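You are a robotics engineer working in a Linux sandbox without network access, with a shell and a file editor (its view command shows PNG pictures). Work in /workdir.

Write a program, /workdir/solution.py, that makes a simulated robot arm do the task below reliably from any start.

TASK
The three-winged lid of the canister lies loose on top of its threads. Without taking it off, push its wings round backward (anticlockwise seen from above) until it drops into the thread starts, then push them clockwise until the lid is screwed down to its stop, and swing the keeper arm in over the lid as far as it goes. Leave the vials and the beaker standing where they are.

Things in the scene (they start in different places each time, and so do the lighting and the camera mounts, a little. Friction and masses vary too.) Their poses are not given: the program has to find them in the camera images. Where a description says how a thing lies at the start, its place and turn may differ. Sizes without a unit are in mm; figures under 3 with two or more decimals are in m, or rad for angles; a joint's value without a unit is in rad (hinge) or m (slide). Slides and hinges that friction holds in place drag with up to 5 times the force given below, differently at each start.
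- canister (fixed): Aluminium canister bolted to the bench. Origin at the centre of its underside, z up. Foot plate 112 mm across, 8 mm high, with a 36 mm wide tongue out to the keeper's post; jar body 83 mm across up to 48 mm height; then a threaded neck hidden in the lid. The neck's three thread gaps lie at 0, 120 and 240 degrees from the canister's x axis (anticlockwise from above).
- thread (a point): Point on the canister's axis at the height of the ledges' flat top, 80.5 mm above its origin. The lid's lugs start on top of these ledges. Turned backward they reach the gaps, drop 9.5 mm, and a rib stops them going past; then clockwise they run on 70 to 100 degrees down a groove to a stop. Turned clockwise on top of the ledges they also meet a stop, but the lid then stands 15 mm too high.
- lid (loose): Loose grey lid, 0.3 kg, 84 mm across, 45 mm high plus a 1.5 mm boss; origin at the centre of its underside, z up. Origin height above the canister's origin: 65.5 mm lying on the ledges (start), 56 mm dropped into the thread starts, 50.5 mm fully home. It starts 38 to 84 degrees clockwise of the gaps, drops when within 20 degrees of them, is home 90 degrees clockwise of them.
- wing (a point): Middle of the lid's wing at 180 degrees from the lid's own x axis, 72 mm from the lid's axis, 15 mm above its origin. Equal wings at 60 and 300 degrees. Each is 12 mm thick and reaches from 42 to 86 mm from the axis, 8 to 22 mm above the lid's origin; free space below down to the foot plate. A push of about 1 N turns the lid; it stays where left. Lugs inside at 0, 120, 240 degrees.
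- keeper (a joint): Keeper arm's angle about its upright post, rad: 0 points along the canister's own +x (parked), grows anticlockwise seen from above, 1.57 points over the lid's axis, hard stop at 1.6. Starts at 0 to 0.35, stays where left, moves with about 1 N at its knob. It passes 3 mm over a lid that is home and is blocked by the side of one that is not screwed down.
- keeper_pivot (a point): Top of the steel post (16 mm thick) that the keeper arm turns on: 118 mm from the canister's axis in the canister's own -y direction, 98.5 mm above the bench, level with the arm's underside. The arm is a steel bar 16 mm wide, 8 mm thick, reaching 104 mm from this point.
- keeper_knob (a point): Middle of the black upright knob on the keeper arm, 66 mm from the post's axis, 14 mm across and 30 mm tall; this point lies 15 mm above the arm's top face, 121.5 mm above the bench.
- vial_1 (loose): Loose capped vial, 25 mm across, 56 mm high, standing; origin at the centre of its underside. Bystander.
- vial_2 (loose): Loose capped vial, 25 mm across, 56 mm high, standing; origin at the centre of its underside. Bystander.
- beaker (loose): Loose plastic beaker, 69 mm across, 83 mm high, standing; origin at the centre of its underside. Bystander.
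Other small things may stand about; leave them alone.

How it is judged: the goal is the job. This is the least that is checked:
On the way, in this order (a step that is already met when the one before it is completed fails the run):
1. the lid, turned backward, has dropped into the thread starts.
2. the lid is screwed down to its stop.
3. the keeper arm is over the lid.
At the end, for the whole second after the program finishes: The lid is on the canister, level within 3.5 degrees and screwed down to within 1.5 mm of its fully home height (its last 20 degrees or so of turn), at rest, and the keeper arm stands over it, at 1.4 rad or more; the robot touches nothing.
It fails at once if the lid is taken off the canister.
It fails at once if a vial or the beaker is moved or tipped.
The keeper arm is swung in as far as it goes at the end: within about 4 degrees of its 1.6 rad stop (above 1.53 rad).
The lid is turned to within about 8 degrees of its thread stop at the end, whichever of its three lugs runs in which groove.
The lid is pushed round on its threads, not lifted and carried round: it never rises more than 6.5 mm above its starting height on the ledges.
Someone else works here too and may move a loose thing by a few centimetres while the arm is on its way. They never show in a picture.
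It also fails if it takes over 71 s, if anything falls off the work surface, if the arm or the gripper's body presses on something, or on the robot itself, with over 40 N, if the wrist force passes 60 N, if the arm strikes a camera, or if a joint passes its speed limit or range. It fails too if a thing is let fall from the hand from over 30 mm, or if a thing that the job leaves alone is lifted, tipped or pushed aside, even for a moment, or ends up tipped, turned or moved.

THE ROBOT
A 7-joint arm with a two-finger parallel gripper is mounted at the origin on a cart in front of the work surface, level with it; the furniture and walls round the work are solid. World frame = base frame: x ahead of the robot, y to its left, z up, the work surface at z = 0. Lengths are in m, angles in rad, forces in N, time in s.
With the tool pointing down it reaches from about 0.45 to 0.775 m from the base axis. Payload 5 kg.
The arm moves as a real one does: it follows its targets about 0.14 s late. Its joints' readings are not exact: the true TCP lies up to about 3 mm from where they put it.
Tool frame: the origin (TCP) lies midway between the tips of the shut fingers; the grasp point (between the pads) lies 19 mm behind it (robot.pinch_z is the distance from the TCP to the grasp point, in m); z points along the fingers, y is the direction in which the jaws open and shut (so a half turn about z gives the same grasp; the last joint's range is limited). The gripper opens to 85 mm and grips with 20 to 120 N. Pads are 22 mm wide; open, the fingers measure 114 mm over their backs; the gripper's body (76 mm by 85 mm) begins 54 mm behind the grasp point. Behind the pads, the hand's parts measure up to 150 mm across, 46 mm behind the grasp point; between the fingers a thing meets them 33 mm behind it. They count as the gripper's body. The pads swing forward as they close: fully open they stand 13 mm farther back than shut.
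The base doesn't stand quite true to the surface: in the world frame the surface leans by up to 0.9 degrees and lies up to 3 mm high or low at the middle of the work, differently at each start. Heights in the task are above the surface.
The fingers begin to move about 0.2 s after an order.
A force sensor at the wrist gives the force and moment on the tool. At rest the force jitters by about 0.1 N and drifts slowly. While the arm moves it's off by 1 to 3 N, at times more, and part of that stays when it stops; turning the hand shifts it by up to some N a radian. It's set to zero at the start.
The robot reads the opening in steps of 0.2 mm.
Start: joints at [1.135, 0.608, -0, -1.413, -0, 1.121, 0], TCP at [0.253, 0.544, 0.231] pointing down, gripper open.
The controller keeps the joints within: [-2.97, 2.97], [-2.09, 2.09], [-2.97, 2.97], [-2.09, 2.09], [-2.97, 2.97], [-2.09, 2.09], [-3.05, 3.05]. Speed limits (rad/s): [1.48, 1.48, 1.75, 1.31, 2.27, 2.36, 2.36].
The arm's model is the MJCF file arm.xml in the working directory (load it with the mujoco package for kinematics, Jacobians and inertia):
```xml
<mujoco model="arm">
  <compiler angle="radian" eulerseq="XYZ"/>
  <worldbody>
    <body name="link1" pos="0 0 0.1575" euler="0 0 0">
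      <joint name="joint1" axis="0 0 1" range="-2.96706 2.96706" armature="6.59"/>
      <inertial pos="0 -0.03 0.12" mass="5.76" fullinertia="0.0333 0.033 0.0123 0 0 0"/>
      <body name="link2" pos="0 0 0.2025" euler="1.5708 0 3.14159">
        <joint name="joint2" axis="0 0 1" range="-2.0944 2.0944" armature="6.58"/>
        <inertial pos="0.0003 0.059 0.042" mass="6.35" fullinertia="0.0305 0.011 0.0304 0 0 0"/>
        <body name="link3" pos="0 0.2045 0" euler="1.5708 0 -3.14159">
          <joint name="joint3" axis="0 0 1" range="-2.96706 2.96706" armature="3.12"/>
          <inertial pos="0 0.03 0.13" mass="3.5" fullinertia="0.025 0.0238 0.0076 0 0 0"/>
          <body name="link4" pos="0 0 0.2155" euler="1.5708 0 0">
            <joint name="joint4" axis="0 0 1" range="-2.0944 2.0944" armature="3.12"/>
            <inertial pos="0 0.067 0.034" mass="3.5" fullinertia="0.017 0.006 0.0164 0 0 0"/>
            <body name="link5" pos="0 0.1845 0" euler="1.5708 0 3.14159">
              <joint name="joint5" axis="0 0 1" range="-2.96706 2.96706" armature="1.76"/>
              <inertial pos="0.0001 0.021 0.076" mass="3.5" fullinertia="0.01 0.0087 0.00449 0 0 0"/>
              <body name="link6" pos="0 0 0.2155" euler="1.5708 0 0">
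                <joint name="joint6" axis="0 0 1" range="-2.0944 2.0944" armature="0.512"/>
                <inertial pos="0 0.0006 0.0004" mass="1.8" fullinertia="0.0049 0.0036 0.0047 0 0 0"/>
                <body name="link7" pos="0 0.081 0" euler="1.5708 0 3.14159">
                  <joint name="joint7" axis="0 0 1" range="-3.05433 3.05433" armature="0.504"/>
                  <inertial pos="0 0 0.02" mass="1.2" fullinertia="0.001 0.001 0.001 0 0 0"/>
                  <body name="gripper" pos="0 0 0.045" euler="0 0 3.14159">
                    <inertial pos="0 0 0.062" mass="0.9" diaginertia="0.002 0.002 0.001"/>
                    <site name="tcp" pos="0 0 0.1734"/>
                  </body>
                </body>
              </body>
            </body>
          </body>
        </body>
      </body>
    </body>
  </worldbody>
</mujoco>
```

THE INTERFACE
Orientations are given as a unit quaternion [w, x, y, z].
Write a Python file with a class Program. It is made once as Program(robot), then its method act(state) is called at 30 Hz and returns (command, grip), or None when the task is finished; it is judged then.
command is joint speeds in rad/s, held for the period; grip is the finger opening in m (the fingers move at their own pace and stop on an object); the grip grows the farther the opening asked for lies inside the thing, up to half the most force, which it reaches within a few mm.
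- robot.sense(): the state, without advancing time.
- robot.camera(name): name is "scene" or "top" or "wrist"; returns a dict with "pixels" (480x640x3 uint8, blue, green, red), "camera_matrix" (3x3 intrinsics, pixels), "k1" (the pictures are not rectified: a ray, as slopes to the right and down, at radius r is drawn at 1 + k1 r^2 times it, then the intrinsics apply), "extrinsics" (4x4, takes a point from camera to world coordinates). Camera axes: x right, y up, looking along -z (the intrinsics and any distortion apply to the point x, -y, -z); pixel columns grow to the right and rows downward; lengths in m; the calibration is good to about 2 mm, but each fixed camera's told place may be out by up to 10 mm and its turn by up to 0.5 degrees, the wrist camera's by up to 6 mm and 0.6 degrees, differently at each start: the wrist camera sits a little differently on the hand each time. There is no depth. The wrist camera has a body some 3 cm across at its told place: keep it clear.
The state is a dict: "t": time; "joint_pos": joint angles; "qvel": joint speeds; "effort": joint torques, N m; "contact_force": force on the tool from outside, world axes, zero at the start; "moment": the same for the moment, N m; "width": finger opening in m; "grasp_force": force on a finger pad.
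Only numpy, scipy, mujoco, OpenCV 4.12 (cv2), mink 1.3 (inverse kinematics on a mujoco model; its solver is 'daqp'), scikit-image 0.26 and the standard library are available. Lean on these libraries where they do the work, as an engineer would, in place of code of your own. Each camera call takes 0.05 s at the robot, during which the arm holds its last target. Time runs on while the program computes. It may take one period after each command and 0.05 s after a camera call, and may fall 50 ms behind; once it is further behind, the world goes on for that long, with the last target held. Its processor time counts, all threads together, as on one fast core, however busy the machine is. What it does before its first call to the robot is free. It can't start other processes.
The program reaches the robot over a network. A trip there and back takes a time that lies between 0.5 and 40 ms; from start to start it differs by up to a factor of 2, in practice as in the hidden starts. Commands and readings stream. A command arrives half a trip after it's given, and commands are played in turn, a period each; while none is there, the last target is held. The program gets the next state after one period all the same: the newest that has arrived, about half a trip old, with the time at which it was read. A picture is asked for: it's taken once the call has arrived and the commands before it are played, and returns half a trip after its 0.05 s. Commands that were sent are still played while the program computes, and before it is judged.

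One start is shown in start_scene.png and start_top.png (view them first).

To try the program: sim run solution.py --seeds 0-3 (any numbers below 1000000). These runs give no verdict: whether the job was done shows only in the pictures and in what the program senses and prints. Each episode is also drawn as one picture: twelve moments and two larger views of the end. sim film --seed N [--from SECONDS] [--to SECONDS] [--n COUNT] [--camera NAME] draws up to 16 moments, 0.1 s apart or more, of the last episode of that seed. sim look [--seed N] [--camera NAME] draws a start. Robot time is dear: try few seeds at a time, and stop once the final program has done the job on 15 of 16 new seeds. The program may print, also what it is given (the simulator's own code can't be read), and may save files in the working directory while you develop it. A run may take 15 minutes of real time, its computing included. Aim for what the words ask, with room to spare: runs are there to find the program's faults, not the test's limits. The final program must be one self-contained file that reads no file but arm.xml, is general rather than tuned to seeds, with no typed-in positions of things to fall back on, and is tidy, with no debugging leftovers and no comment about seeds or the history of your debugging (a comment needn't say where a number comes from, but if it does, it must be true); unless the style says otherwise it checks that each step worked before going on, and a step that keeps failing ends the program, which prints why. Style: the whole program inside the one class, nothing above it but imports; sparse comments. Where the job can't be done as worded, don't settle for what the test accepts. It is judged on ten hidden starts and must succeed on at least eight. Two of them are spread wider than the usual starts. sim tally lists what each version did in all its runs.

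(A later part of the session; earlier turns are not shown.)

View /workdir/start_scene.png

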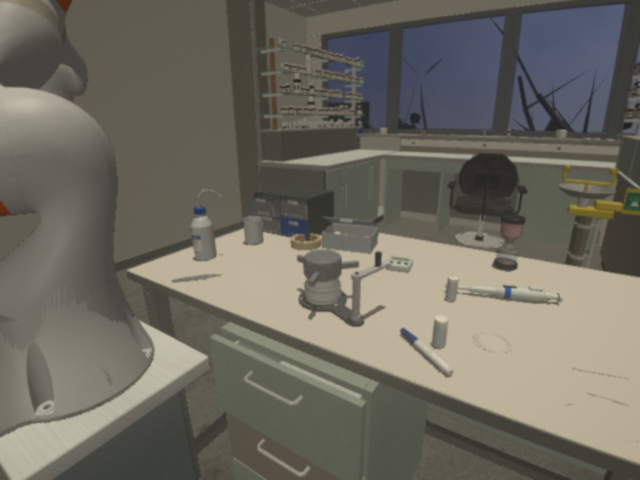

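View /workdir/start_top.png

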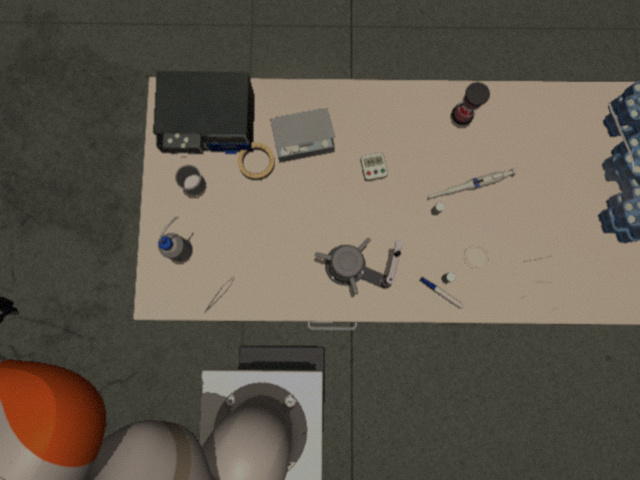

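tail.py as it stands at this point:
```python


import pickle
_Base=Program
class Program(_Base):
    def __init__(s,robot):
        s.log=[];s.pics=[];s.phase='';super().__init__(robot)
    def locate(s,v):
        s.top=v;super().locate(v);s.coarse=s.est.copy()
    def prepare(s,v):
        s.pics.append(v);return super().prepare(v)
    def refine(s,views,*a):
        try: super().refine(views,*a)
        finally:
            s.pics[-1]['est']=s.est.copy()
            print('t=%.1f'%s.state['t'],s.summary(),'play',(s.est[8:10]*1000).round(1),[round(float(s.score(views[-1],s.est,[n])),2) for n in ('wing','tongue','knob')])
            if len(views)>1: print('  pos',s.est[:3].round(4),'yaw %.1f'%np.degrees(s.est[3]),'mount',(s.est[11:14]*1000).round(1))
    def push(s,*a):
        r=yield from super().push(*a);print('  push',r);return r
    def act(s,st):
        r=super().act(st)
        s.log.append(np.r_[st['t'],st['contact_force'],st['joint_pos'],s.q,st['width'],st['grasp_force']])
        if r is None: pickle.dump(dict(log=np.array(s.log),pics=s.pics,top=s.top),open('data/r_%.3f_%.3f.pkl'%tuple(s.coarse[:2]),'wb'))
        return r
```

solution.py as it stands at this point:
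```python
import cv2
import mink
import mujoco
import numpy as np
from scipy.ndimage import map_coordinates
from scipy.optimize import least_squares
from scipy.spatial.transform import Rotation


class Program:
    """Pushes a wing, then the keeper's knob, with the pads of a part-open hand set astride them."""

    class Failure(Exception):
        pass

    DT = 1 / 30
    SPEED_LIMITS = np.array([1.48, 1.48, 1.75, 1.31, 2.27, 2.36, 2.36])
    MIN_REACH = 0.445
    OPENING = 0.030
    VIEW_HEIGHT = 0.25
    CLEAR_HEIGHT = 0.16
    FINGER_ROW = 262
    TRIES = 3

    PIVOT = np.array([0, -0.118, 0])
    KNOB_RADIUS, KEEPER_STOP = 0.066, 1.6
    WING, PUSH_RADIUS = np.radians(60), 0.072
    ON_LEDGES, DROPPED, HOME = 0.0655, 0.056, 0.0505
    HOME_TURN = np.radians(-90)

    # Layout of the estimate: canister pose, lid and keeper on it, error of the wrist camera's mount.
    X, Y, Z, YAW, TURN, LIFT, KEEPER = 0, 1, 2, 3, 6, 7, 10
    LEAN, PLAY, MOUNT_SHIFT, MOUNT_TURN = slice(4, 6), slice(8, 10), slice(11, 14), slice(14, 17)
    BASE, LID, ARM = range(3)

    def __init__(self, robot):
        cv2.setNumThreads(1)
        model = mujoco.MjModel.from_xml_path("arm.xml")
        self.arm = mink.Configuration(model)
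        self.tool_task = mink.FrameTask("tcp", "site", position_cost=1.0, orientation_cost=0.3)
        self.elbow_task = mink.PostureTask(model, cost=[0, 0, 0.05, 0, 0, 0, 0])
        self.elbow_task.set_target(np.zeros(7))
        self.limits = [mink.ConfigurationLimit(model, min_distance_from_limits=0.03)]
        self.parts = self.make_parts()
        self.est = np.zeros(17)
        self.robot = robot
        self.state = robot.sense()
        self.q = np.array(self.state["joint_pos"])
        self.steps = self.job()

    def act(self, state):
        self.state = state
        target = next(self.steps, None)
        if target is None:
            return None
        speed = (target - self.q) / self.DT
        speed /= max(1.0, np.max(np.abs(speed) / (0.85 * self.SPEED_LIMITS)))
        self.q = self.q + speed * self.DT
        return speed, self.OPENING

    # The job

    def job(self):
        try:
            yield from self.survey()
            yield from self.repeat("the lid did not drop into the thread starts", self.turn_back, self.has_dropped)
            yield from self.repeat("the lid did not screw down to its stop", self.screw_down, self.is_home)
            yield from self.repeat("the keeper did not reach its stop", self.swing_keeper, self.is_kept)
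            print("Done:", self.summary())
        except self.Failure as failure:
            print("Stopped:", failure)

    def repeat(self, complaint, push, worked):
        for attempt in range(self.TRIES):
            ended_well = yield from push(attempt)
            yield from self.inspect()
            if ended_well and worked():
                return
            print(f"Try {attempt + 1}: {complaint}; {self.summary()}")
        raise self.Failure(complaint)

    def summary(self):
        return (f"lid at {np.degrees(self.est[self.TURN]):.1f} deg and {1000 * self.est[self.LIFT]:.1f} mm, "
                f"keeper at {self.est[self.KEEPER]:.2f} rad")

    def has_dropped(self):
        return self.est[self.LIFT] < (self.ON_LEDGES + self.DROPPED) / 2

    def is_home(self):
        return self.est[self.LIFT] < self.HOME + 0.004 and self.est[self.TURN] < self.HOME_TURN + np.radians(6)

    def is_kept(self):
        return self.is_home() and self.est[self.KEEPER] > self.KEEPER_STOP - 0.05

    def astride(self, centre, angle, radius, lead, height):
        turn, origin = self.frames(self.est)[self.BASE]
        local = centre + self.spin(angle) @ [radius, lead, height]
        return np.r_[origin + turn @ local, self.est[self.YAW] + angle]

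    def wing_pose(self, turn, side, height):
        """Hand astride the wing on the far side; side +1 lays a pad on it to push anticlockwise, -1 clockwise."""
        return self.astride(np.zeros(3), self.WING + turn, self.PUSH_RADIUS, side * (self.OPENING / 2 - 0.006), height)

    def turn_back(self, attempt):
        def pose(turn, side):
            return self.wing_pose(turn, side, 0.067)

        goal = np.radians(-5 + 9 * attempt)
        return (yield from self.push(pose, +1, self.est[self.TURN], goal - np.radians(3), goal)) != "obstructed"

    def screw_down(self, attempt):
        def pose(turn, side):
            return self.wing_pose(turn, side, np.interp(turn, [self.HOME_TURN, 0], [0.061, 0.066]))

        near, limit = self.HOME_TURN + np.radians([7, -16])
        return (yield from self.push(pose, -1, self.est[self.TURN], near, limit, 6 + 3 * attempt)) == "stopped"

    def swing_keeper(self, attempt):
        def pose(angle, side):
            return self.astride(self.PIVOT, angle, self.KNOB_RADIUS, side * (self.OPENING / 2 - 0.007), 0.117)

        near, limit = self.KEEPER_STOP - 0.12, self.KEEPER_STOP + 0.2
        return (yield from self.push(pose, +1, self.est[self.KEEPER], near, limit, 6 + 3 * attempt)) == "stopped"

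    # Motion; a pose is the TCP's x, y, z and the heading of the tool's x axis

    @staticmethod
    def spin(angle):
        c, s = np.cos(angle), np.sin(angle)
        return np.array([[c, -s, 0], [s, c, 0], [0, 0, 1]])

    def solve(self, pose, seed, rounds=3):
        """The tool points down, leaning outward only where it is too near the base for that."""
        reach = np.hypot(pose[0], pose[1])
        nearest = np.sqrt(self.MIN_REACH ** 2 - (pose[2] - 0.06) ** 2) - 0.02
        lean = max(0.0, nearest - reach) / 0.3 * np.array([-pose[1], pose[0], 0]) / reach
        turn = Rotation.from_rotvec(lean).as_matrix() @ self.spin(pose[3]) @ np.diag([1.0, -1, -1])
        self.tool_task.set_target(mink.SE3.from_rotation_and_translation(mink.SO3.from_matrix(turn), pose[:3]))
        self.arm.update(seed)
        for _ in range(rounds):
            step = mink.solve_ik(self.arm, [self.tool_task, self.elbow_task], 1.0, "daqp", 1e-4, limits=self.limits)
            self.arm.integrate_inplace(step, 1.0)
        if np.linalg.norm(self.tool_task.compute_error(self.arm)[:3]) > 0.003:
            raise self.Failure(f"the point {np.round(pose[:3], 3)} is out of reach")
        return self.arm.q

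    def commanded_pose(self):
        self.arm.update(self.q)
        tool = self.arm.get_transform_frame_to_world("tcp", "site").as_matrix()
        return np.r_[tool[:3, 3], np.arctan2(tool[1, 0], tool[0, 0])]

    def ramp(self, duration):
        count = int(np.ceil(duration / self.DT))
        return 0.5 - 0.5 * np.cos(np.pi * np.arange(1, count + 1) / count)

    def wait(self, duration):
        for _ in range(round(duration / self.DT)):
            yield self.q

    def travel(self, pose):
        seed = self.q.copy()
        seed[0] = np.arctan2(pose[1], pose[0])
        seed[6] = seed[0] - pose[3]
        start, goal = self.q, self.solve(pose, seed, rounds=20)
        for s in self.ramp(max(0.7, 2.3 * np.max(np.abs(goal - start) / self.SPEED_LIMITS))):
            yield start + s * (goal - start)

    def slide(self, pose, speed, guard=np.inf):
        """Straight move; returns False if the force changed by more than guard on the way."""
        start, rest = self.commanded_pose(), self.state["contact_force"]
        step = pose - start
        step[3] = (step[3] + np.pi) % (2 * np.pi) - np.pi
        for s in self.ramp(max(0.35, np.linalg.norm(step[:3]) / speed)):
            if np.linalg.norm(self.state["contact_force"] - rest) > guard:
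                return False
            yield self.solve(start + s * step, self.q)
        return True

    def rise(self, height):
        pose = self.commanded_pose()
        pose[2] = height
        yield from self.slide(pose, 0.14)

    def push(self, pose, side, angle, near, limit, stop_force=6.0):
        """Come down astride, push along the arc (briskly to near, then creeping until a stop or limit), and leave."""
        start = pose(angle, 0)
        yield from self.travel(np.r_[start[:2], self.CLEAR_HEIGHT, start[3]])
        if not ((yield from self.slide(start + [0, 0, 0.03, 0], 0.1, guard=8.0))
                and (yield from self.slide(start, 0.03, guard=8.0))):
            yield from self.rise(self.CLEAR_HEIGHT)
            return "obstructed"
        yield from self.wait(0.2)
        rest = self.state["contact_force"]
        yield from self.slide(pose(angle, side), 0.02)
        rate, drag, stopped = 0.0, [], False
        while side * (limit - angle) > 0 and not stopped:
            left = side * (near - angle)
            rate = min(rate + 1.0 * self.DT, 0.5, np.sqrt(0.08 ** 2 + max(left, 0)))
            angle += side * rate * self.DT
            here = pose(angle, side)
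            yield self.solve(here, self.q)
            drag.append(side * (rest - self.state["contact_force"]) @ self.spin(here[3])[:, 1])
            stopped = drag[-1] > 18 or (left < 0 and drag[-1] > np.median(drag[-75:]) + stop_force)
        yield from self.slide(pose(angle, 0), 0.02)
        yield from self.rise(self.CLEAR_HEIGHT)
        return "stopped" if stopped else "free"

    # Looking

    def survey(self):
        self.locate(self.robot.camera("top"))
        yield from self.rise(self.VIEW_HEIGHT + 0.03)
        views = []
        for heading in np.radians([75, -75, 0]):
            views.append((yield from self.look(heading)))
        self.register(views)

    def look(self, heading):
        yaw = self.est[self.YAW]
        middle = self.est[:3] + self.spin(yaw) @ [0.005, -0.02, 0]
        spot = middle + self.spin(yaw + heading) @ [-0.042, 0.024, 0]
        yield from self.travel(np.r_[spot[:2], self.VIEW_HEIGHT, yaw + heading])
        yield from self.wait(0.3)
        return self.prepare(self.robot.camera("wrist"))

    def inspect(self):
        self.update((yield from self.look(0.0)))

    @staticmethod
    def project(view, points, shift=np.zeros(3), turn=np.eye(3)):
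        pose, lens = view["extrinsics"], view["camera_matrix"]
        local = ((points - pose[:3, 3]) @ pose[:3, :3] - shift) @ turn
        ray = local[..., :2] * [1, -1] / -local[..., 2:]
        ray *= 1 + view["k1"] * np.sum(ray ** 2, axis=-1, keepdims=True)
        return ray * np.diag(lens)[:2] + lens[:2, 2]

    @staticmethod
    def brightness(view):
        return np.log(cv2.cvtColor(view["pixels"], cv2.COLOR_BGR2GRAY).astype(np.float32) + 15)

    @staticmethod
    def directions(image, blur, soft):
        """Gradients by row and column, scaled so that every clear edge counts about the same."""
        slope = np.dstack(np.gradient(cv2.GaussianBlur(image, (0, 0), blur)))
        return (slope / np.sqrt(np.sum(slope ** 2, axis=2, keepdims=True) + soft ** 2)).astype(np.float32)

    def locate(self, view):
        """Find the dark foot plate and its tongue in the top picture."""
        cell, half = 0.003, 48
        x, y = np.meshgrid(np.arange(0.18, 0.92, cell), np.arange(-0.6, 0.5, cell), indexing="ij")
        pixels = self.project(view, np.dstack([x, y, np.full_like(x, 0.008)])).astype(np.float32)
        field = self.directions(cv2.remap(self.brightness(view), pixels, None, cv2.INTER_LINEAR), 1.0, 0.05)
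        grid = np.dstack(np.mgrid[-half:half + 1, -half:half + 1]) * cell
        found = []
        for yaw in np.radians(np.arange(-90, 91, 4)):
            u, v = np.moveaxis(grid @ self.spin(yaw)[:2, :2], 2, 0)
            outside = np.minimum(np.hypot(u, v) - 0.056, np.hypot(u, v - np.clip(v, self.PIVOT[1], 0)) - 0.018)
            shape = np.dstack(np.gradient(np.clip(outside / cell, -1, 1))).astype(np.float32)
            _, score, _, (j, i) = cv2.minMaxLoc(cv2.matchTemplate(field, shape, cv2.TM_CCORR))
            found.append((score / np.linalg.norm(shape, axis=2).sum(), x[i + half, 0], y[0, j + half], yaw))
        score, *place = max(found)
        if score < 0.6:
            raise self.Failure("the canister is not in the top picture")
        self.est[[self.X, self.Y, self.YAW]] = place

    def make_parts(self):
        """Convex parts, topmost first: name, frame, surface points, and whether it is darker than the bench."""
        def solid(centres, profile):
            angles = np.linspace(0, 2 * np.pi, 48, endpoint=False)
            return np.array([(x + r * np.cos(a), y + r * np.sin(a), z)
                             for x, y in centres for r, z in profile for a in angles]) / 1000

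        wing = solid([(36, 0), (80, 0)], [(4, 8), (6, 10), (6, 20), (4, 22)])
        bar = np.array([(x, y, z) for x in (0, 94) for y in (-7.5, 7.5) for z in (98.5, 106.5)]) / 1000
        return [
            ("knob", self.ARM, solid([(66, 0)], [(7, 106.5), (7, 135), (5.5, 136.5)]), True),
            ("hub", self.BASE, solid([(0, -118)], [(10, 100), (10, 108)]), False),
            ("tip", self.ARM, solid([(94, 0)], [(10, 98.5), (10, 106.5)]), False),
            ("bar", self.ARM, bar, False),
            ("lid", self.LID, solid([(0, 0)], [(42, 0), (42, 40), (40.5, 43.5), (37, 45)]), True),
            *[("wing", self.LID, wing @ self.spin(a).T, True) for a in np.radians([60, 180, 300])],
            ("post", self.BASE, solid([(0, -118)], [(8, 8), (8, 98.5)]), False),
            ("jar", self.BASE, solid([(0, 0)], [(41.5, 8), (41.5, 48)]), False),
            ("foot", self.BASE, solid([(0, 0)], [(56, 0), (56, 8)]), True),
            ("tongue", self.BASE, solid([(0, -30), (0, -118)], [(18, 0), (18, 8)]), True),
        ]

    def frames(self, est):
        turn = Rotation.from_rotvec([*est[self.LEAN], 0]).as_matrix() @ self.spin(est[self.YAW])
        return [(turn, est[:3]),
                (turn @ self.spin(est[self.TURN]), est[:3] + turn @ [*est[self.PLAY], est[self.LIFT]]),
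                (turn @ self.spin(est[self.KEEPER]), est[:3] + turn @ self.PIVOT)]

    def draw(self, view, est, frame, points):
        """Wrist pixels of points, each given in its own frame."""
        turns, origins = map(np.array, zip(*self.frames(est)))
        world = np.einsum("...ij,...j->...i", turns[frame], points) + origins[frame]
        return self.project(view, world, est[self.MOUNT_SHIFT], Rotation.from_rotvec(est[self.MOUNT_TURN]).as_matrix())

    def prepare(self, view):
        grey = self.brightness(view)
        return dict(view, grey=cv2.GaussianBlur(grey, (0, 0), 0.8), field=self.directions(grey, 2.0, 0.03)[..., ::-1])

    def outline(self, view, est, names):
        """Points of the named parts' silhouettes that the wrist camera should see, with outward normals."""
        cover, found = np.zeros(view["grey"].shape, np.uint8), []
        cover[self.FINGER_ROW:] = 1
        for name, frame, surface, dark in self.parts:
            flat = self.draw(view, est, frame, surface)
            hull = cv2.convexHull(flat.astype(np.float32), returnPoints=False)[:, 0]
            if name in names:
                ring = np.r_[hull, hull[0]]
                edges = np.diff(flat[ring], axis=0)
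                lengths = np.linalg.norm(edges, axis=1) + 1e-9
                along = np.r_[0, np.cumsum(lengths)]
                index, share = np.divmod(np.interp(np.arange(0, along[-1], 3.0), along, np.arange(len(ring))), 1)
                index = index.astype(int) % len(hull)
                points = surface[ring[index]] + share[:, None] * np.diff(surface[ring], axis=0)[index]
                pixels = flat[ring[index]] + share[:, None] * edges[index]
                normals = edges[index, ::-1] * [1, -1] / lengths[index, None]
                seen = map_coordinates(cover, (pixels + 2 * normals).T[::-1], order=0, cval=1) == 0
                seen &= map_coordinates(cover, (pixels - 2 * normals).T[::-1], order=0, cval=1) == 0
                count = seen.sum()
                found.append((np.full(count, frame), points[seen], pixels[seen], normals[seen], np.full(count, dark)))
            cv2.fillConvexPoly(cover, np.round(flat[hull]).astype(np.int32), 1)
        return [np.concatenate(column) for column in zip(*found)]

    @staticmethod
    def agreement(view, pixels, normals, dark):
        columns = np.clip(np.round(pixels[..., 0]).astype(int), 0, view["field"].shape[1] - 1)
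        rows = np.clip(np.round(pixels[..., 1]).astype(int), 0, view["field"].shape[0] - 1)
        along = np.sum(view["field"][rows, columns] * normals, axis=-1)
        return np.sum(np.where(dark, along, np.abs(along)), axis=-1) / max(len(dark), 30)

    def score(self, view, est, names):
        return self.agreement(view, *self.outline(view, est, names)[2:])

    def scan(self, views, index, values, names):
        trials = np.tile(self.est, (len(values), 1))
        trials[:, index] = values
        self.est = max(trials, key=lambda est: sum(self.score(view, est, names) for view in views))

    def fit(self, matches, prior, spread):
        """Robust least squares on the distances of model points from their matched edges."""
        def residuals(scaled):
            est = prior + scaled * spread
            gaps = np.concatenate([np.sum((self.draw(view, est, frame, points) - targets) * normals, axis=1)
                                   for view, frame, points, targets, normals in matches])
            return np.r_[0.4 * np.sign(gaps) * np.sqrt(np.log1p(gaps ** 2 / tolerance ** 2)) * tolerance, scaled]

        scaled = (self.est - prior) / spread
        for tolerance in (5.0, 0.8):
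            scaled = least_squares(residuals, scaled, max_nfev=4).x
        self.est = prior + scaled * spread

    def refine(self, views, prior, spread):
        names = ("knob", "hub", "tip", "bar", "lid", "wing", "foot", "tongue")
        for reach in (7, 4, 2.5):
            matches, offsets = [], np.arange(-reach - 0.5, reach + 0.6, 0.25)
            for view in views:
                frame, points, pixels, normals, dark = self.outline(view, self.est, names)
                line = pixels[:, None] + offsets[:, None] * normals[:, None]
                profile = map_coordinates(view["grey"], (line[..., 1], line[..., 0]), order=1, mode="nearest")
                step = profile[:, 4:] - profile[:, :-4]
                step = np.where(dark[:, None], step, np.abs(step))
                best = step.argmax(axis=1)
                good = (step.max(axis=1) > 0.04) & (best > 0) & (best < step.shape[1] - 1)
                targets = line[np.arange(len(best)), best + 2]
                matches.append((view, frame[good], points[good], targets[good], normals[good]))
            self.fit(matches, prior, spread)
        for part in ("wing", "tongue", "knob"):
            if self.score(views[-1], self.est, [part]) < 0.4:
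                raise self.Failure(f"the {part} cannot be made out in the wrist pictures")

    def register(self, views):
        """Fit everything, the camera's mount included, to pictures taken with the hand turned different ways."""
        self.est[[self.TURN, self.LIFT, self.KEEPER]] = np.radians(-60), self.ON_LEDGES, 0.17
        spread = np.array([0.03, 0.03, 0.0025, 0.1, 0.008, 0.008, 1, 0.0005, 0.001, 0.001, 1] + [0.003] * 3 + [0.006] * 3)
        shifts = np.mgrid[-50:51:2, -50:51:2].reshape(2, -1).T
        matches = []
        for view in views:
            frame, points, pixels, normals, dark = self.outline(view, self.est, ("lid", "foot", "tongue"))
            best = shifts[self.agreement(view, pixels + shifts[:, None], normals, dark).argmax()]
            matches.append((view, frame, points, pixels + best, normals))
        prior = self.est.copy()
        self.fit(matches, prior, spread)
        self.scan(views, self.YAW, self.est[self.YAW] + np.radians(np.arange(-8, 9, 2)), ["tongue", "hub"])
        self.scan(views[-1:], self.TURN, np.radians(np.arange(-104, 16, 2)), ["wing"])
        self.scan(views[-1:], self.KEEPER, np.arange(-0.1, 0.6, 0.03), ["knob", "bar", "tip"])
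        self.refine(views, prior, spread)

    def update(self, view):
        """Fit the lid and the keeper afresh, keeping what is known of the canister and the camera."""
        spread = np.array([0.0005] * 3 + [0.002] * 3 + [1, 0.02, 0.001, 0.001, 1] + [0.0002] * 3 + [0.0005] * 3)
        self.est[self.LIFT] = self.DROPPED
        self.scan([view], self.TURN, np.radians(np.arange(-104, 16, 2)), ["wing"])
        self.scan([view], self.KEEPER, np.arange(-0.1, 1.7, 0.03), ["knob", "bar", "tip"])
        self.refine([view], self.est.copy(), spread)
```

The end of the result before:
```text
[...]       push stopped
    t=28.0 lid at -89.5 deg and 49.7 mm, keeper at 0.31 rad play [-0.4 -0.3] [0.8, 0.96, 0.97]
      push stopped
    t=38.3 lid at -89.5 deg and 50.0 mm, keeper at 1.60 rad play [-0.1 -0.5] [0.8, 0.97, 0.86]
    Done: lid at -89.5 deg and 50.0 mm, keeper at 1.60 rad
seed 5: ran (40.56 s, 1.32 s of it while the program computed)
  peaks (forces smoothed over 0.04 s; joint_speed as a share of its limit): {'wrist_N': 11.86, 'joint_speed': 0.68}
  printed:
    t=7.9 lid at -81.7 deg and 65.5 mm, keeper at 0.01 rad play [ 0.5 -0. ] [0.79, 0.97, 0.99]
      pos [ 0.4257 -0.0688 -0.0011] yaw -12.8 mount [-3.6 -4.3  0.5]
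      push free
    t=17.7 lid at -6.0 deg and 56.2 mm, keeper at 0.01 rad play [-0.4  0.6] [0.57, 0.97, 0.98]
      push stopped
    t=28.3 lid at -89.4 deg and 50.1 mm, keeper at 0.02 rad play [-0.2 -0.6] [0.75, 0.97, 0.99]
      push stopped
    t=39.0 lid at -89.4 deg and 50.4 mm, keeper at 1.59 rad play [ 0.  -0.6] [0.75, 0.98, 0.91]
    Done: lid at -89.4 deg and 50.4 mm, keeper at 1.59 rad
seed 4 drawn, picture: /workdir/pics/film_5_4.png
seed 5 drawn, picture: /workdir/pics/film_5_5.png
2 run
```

```bash
cd /workdir; cat > plot.py <<'E'
import pickle,glob,sys,cv2,numpy as np,os
fs=sorted(glob.glob('data/r_*'),key=os.path.getmtime)[-int(sys.argv[1]):]
rows=[]
for f in fs:
    L=pickle.load(open(f,'rb'))['log'];im=np.full((300,1800,3),255,np.uint8)
    for y in range(-20,21,5): cv2.line(im,(0,150-7*y),(1800,150-7*y),(220,220,220));cv2.putText(im,str(y),(0,150-7*y),0,.4,(0,0,0))
    for t in range(0,45,5): cv2.putText(im,str(t),(t*40,295),0,.4,(0,0,0))
    for k,c in zip((1,2,3),((0,0,255),(0,160,0),(255,0,0))):
        cv2.polylines(im,[np.c_[L[:,0]*40,150-7*L[:,k]].astype(np.int32)],False,c)
    cv2.putText(im,f,(40,20),0,.5,(0,0,0));rows.append(im)
cv2.imwrite('m.png',np.vstack(rows))
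E
python plot.py 2
```

View /workdir/m.png

View /workdir/pics/film_5_4.png

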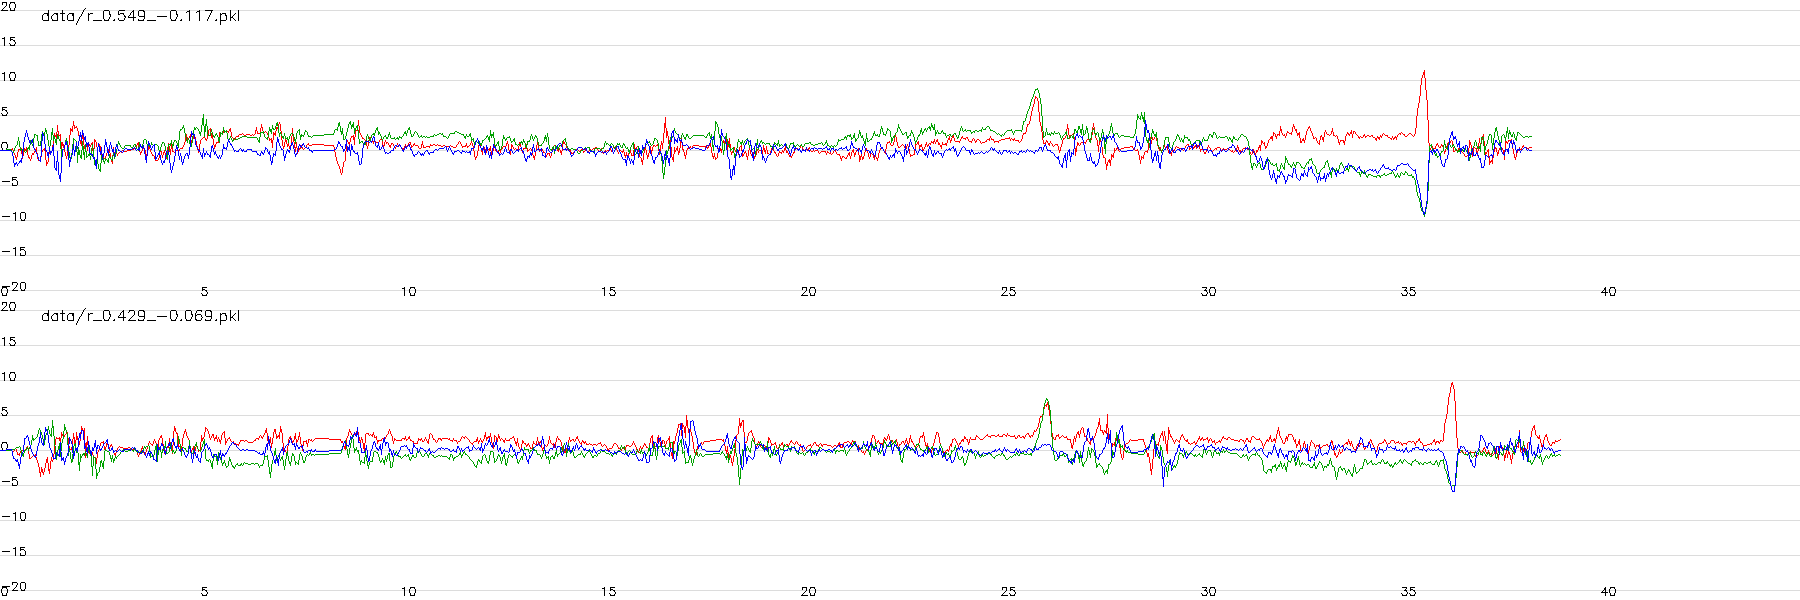

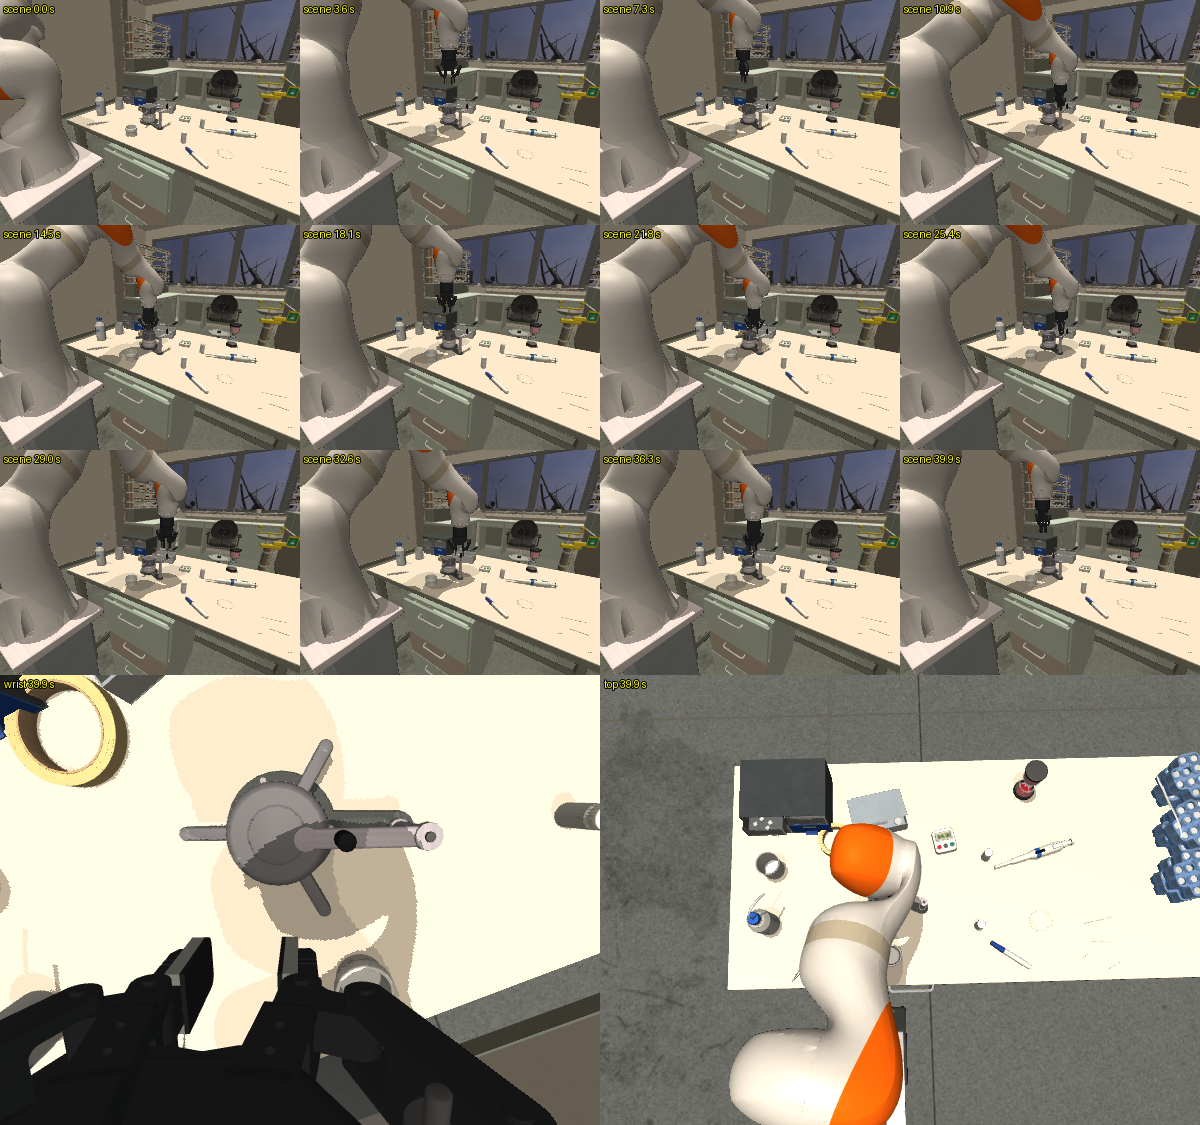

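```bash
cd /workdir; sim film --seed 4 --from 10 --to 37 --n 16 --camera wrist; python -c "
import pickle,numpy as np
np.set_printoptions(precision=4,suppress=True,linewidth=200)
L=pickle.load(open('data/r_0.549_-0.117.pkl','rb'))['log']
print(L[(L[:,0]>30.6)&(L[:,0]<36)][::6][:,[0,1,2,3,-2,-1]])"
```

```text
picture: /workdir/pics/part_0_4.png
[[30.6083  0.1008  1.8132 -0.0173  0.03    0.    ]
 [30.8083 -0.0092  1.0956  0.8153  0.03    0.    ]
 [31.0083 -0.1099  1.8951 -0.5118  0.03    0.    ]
 [31.2083  0.1485  1.2769  0.1223  0.03    0.    ]
 [31.4083 -0.1146 -2.512  -0.9889  0.03    1.773 ]
 [31.6083  1.002  -2.3607 -2.6775  0.03    1.8668]
 [31.8083  1.4188 -1.9503 -3.8852  0.03    1.8937]
 [32.0083  3.3757 -2.3916 -3.1747  0.03    1.8674]
 [32.2083  2.5155 -2.0788 -3.5423  0.03    1.8569]
 [32.4083  2.8739 -1.8414 -3.8578  0.03    1.8424]
 [32.6083  1.0396 -2.6349 -2.8831  0.03    1.8232]
 [32.8083  2.3598 -1.7968 -3.0307  0.03    1.7985]
 [33.0083  1.884  -3.0327 -4.3453  0.03    1.7725]
 [33.2083  2.2746 -2.2229 -3.7962  0.03    1.7403]
 [33.4083  2.0664 -2.6484 -3.7461  0.03    1.6961]
 [33.6083  0.799  -2.6218 -2.8104  0.03    1.6574]
 [33.8083  1.7748 -2.4032 -2.5153  0.03    1.6341]
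 [34.0083  1.9401 -3.8305 -2.9492  0.03    1.6035]
 [34.2083  2.0214 -3.4352 -2.9517  0.03    1.5923]
 [34.4083  1.361  -3.9462 -3.0695  0.03    1.5873]
 [34.6083  2.1588 -3.3957 -2.353   0.03    1.5851]
 [34.8083  1.9457 -2.932  -2.9789  0.03    1.5875]
 [35.0083  2.1987 -3.5486 -2.03    0.03    1.592 ]
 [35.2083  2.2016 -3.6886 -2.0076  0.03    1.5858]
 [35.4083  3.9577 -5.3819 -3.8823  0.03    2.9931]
 [35.6083 11.3321 -9.4518 -9.2806  0.03    6.8507]
 [35.8083  0.4737 -0.1304 -0.5898  0.03    0.    ]]
```

View /workdir/pics/part_0_4.png

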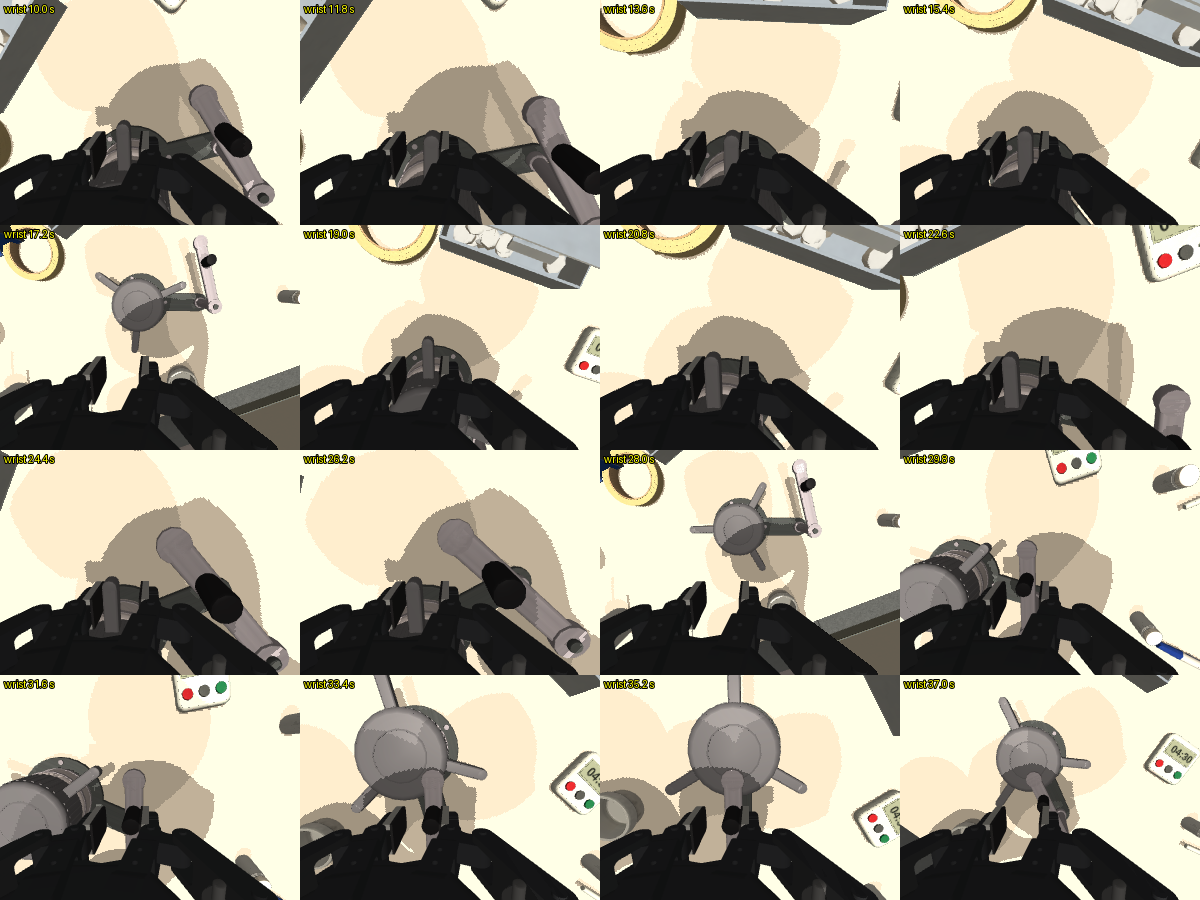

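```bash
cd /workdir; python - <<'E'
s=open('solution.py').read()
def rep(a,b):
    global s
    assert s.count(a)==1,a
    s=s.replace(a,b)
rep("MIN_REACH = 0.445","MIN_REACH, SHOULDER_LEVEL, WRIST_TO_TCP = 0.43, 0.06, 0.3")
rep("np.sqrt(self.MIN_REACH ** 2 - (pose[2] - 0.06) ** 2) - 0.02","np.sqrt(self.MIN_REACH ** 2 - (pose[2] - self.SHOULDER_LEVEL) ** 2)")
rep("nearest - reach) / 0.3 *","nearest - reach) / self.WRIST_TO_TCP *")
rep('''        if not ((yield from self.slide(start + [0, 0, 0.03, 0], 0.1, guard=8.0))
                and (yield from self.slide(start, 0.03, guard=8.0))):
''','''        yield from self.wait(0.2)
        if not ((yield from self.slide(start + [0, 0, 0.03, 0], 0.1, guard=9.0))
                and (yield from self.slide(start, 0.03, guard=9.0))):
''')
a=s.index('    def survey('); b=s.index('    def look(')
s=s[:a]+'''    def survey(self):
        self.locate(self.robot.camera("top"))
        rough = self.est.copy()
        yield from self.rise(self.VIEW_HEIGHT + 0.03)
        for headings in np.radians([[75, -75, 0], [-55, 85, -20]]):
            self.est, views = rough.copy(), []
            for heading in headings:
                views.append((yield from self.look(heading)))
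            if self.register(views):
                return
        raise self.Failure("the canister cannot be made out in the wrist pictures")

    def inspect(self):
        known = self.est.copy()
        for heading in np.radians([0, -30, 30]):
            self.est = known.copy()
            if self.update((yield from self.look(heading))):
                return
        raise self.Failure("the lid and keeper cannot be made out in the wrist pictures")

'''+s[b:]
rep('''    def inspect(self):
        self.update((yield from self.look(0.0)))

''','')
rep('''        for part in ("wing", "tongue", "knob"):
            if self.score(views[-1], self.est, [part]) < 0.4:
                raise self.Failure(f"the {part} cannot be made out in the wrist pictures")
''','''        return all(self.score(views[-1], self.est, [part]) > 0.4 for part in ("wing", "tongue", "knob"))
''')
rep('''    def refine(self, views, prior, spread):
''','''    def refine(self, views, prior, spread):
        """Pull the silhouettes onto the nearest edges; returns whether the last picture bears the result out."""
''')
rep("        self.refine(views, prior, spread)","        return self.refine(views, prior, spread)")
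rep("        self.refine([view], self.est.copy(), spread)","        return self.refine([view], self.est.copy(), spread)")
rep('''        def residuals(scaled):
            est''','''        def residuals(scaled, tolerance):
            est''')
rep("least_squares(residuals, scaled, max_nfev=4)","least_squares(residuals, scaled, args=(tolerance,), max_nfev=4)")
open('solution.py','w').write(s)
t=open('tail.py').read().replace("try: super().refine","try: return super().refine");open('tail.py','w').write(t)
E
cat > kin.py <<'E'
import numpy as np,itertools,io,contextlib
from solution import Program
Q0=np.array([1.135,0.608,0,-1.413,0,1.121,0])
class R:
    def sense(s): return {'joint_pos':Q0,'contact_force':np.zeros(3)}
    def camera(s,n): return None
class P(Program):
    def locate(s,v): s.est[[0,1,3]]=s.place
    def prepare(s,v): return v
    def register(s,v): s.est[[6,7,10]]=-1.47,.0655,0;s.k=0;return True
    def update(s,v):
        s.est[[6,7,10]]=[(-.1,.056,0),(-1.57,.0505,0),(-1.57,.0505,1.6)][s.k];s.k+=1;return True
    def push(s,*a):
        yield from super().push(*a);return 'stopped'
for pl in itertools.product((0.37,0.65),(-0.32,0,0.12),(-0.9,0.8)):
    p=P(R());p.place=pl;Q=[];V=[]
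    with contextlib.redirect_stdout(io.StringIO()) as o:
        while (r:=p.act(R().sense())) is not None: Q.append(p.q);V.append(r[0])
    print(pl,o.getvalue()[:50].strip(),round(len(Q)/30,1),np.abs(Q).max(0).round(2),(np.abs(V)/p.SPEED_LIMITS).max().round(2))
E
python kin.py
```

```text
(0.37, -0.32, -0.9) Done: lid at -90.0 deg and 50.5 mm, keeper at 1.60 45.2 [1.14 0.78 0.   1.94 0.   1.22 1.72] 0.68
(0.37, -0.32, 0.8) Stopped: the point [ 0.395 -0.373  0.117] is out o 41.7 [1.14 0.78 0.36 2.04 0.34 1.22 3.02] 0.68
(0.37, 0, -0.9) Done: lid at -90.0 deg and 50.5 mm, keeper at 1.60 44.1 [1.14 0.61 0.   2.05 0.   1.22 2.22] 0.68
(0.37, 0, 0.8) Done: lid at -90.0 deg and 50.5 mm, keeper at 1.60 44.3 [1.14 0.61 0.   2.04 0.   1.22 2.74] 0.68
(0.37, 0.12, -0.9) Done: lid at -90.0 deg and 50.5 mm, keeper at 1.60 43.5 [1.14 0.62 0.   2.05 0.   1.22 2.51] 0.68
(0.37, 0.12, 0.8) Done: lid at -90.0 deg and 50.5 mm, keeper at 1.60 44.0 [1.14 0.63 0.   2.04 0.   1.22 2.44] 0.68
(0.65, -0.32, -0.9) Done: lid at -90.0 deg and 50.5 mm, keeper at 1.60 44.6 [1.14 1.33 0.   1.41 0.   1.48 1.77] 0.68
(0.65, -0.32, 0.8) Stopped: the point [ 0.781 -0.355  0.16 ] is out o 31.3 [1.14 1.32 0.   1.41 0.   1.54 2.62] 0.68
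(0.65, 0, -0.9) Done: lid at -90.0 deg and 50.5 mm, keeper at 1.60 43.9 [1.14 1.08 0.   1.52 0.   1.3  2.21] 0.68
(0.65, 0, 0.8) Done: lid at -90.0 deg and 50.5 mm, keeper at 1.60 44.8 [1.14 1.21 0.   1.41 0.   1.41 2.68] 0.68
(0.65, 0.12, -0.9) Done: lid at -90.0 deg and 50.5 mm, keeper at 1.60 43.6 [1.14 1.11 0.   1.5  0.   1.32 2.39] 0.68
(0.65, 0.12, 0.8) Done: lid at -90.0 deg and 50.5 mm, keeper at 1.60 44.7 [1.14 1.22 0.   1.41 0.   1.43 2.51] 0.68
```

```bash
cd /workdir; cat solution.py tail.py > dev.py; sim run dev.py --seeds 0-3; python plot.py 4
```

View /workdir/m.png

```text
seed 0: ran (16.19 s, 0.99 s of it while the program computed)
  peaks (forces smoothed over 0.04 s; joint_speed as a share of its limit): {'wrist_N': 2.09, 'joint_speed': 0.67}
  printed:
    t=7.6 lid at -44.9 deg and 65.7 mm, keeper at 0.24 rad play [ 0.5 -0.8] [0.39, 0.95, 0.98]
      pos [ 0.5065 -0.0411  0.0013] yaw -30.7 mount [ 0.4 -0.8 -2.2]
    t=14.4 lid at -55.3 deg and 65.6 mm, keeper at 0.31 rad play [ 1.2 -0. ] [0.3, 0.82, 0.98]
      pos [ 0.5054 -0.042   0.0027] yaw -30.9 mount [ 0.6 -0.6 -4.2]
    Stopped: the canister cannot be made out in the wrist pictures
seed 1: ran (39.93 s, 1.3 s of it while the program computed)
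  peaks (forces smoothed over 0.04 s; joint_speed as a share of its limit): {'wrist_N': 11.71, 'joint_speed': 0.67}
  printed:
    t=7.5 lid at -60.1 deg and 65.5 mm, keeper at 0.04 rad play [0.6 0.2] [0.76, 0.95, 0.94]
      pos [4.712e-01 3.110e-02 2.000e-04] yaw 2.3 mount [1.8 1.3 0. ]
      push free
    t=16.6 lid at -5.4 deg and 55.7 mm, keeper at 0.04 rad play [-0.5  0.7] [0.56, 0.94, 0.94]
      push stopped
    t=27.5 lid at -89.5 deg and 49.7 mm, keeper at 0.04 rad play [-0.3 -0.5] [0.73, 0.94, 0.94]
      push stopped
    t=38.3 lid at -89.5 deg and 49.9 mm, keeper at 1.60 rad play [-0.2 -0.5] [0.73, 0.96, 0.86]
    Done: lid at -89.5 deg and 49.9 mm, keeper at 1.60 rad
seed 2: ran (16.56 s, 1.0 s of it while the program computed)
  peaks (forces smoothed over 0.04 s; joint_speed as a share of its limit): {'wrist_N': 2.09, 'joint_speed': 0.68}
  printed:
    t=7.9 lid at -42.2 deg and 65.6 mm, keeper at 0.21 rad play [ 0.  -0.7] [0.06, 0.9, 0.98]
      pos [ 0.5563 -0.1678 -0.001 ] yaw -30.3 mount [ 0.5 -0.2  1.4]
    t=14.8 lid at -32.8 deg and 65.6 mm, keeper at 0.28 rad play [ 0.6 -0.1] [0.28, 0.73, 0.98]
      pos [ 5.561e-01 -1.685e-01  3.000e-04] yaw -30.9 mount [ 0.1 -0.8 -0.7]
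    Stopped: the canister cannot be made out in the wrist pictures
seed 3: ran (47.55 s, 1.59 s of it while the program computed)
  peaks (forces smoothed over 0.04 s; joint_speed as a share of its limit): {'wrist_N': 12.32, 'joint_speed': 0.68}
  printed:
    t=8.0 lid at -69.7 deg and 65.6 mm, keeper at 0.38 rad play [ 0.4 -0.4] [0.2, 0.34, 0.92]
      pos [ 5.999e-01 -1.465e-01 -2.000e-04] yaw 1.2 mount [-0.6 -3.7 -0.7]
    t=14.9 lid at -74.7 deg and 65.6 mm, keeper at 0.27 rad play [ 0.9 -0.6] [0.52, 0.96, 0.95]
      pos [ 5.973e-01 -1.409e-01  2.000e-04] yaw 3.9 mount [-2.7  1.  -0.1]
      push free
    t=24.4 lid at -6.7 deg and 57.8 mm, keeper at 0.26 rad play [-1.4  0.7] [0.55, 0.95, 0.97]
      push stopped
    t=35.2 lid at -89.0 deg and 51.0 mm, keeper at 0.26 rad play [-1.1 -0.2] [0.76, 0.95, 0.97]
      push stopped
    t=46.0 lid at -89.0 deg and 51.2 mm, keeper at 1.60 rad play [-0.9 -0.3] [0.76, 0.97, 0.91]
    Done: lid at -89.0 deg and 51.2 mm, keeper at 1.60 rad
seed 0 drawn, picture: /workdir/pics/film_9_0.png
seed 1 drawn, picture: /workdir/pics/film_9_1.png
seed 2 drawn, picture: /workdir/pics/film_9_2.png
seed 3 drawn, picture: /workdir/pics/film_9_3.png
4 run
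```

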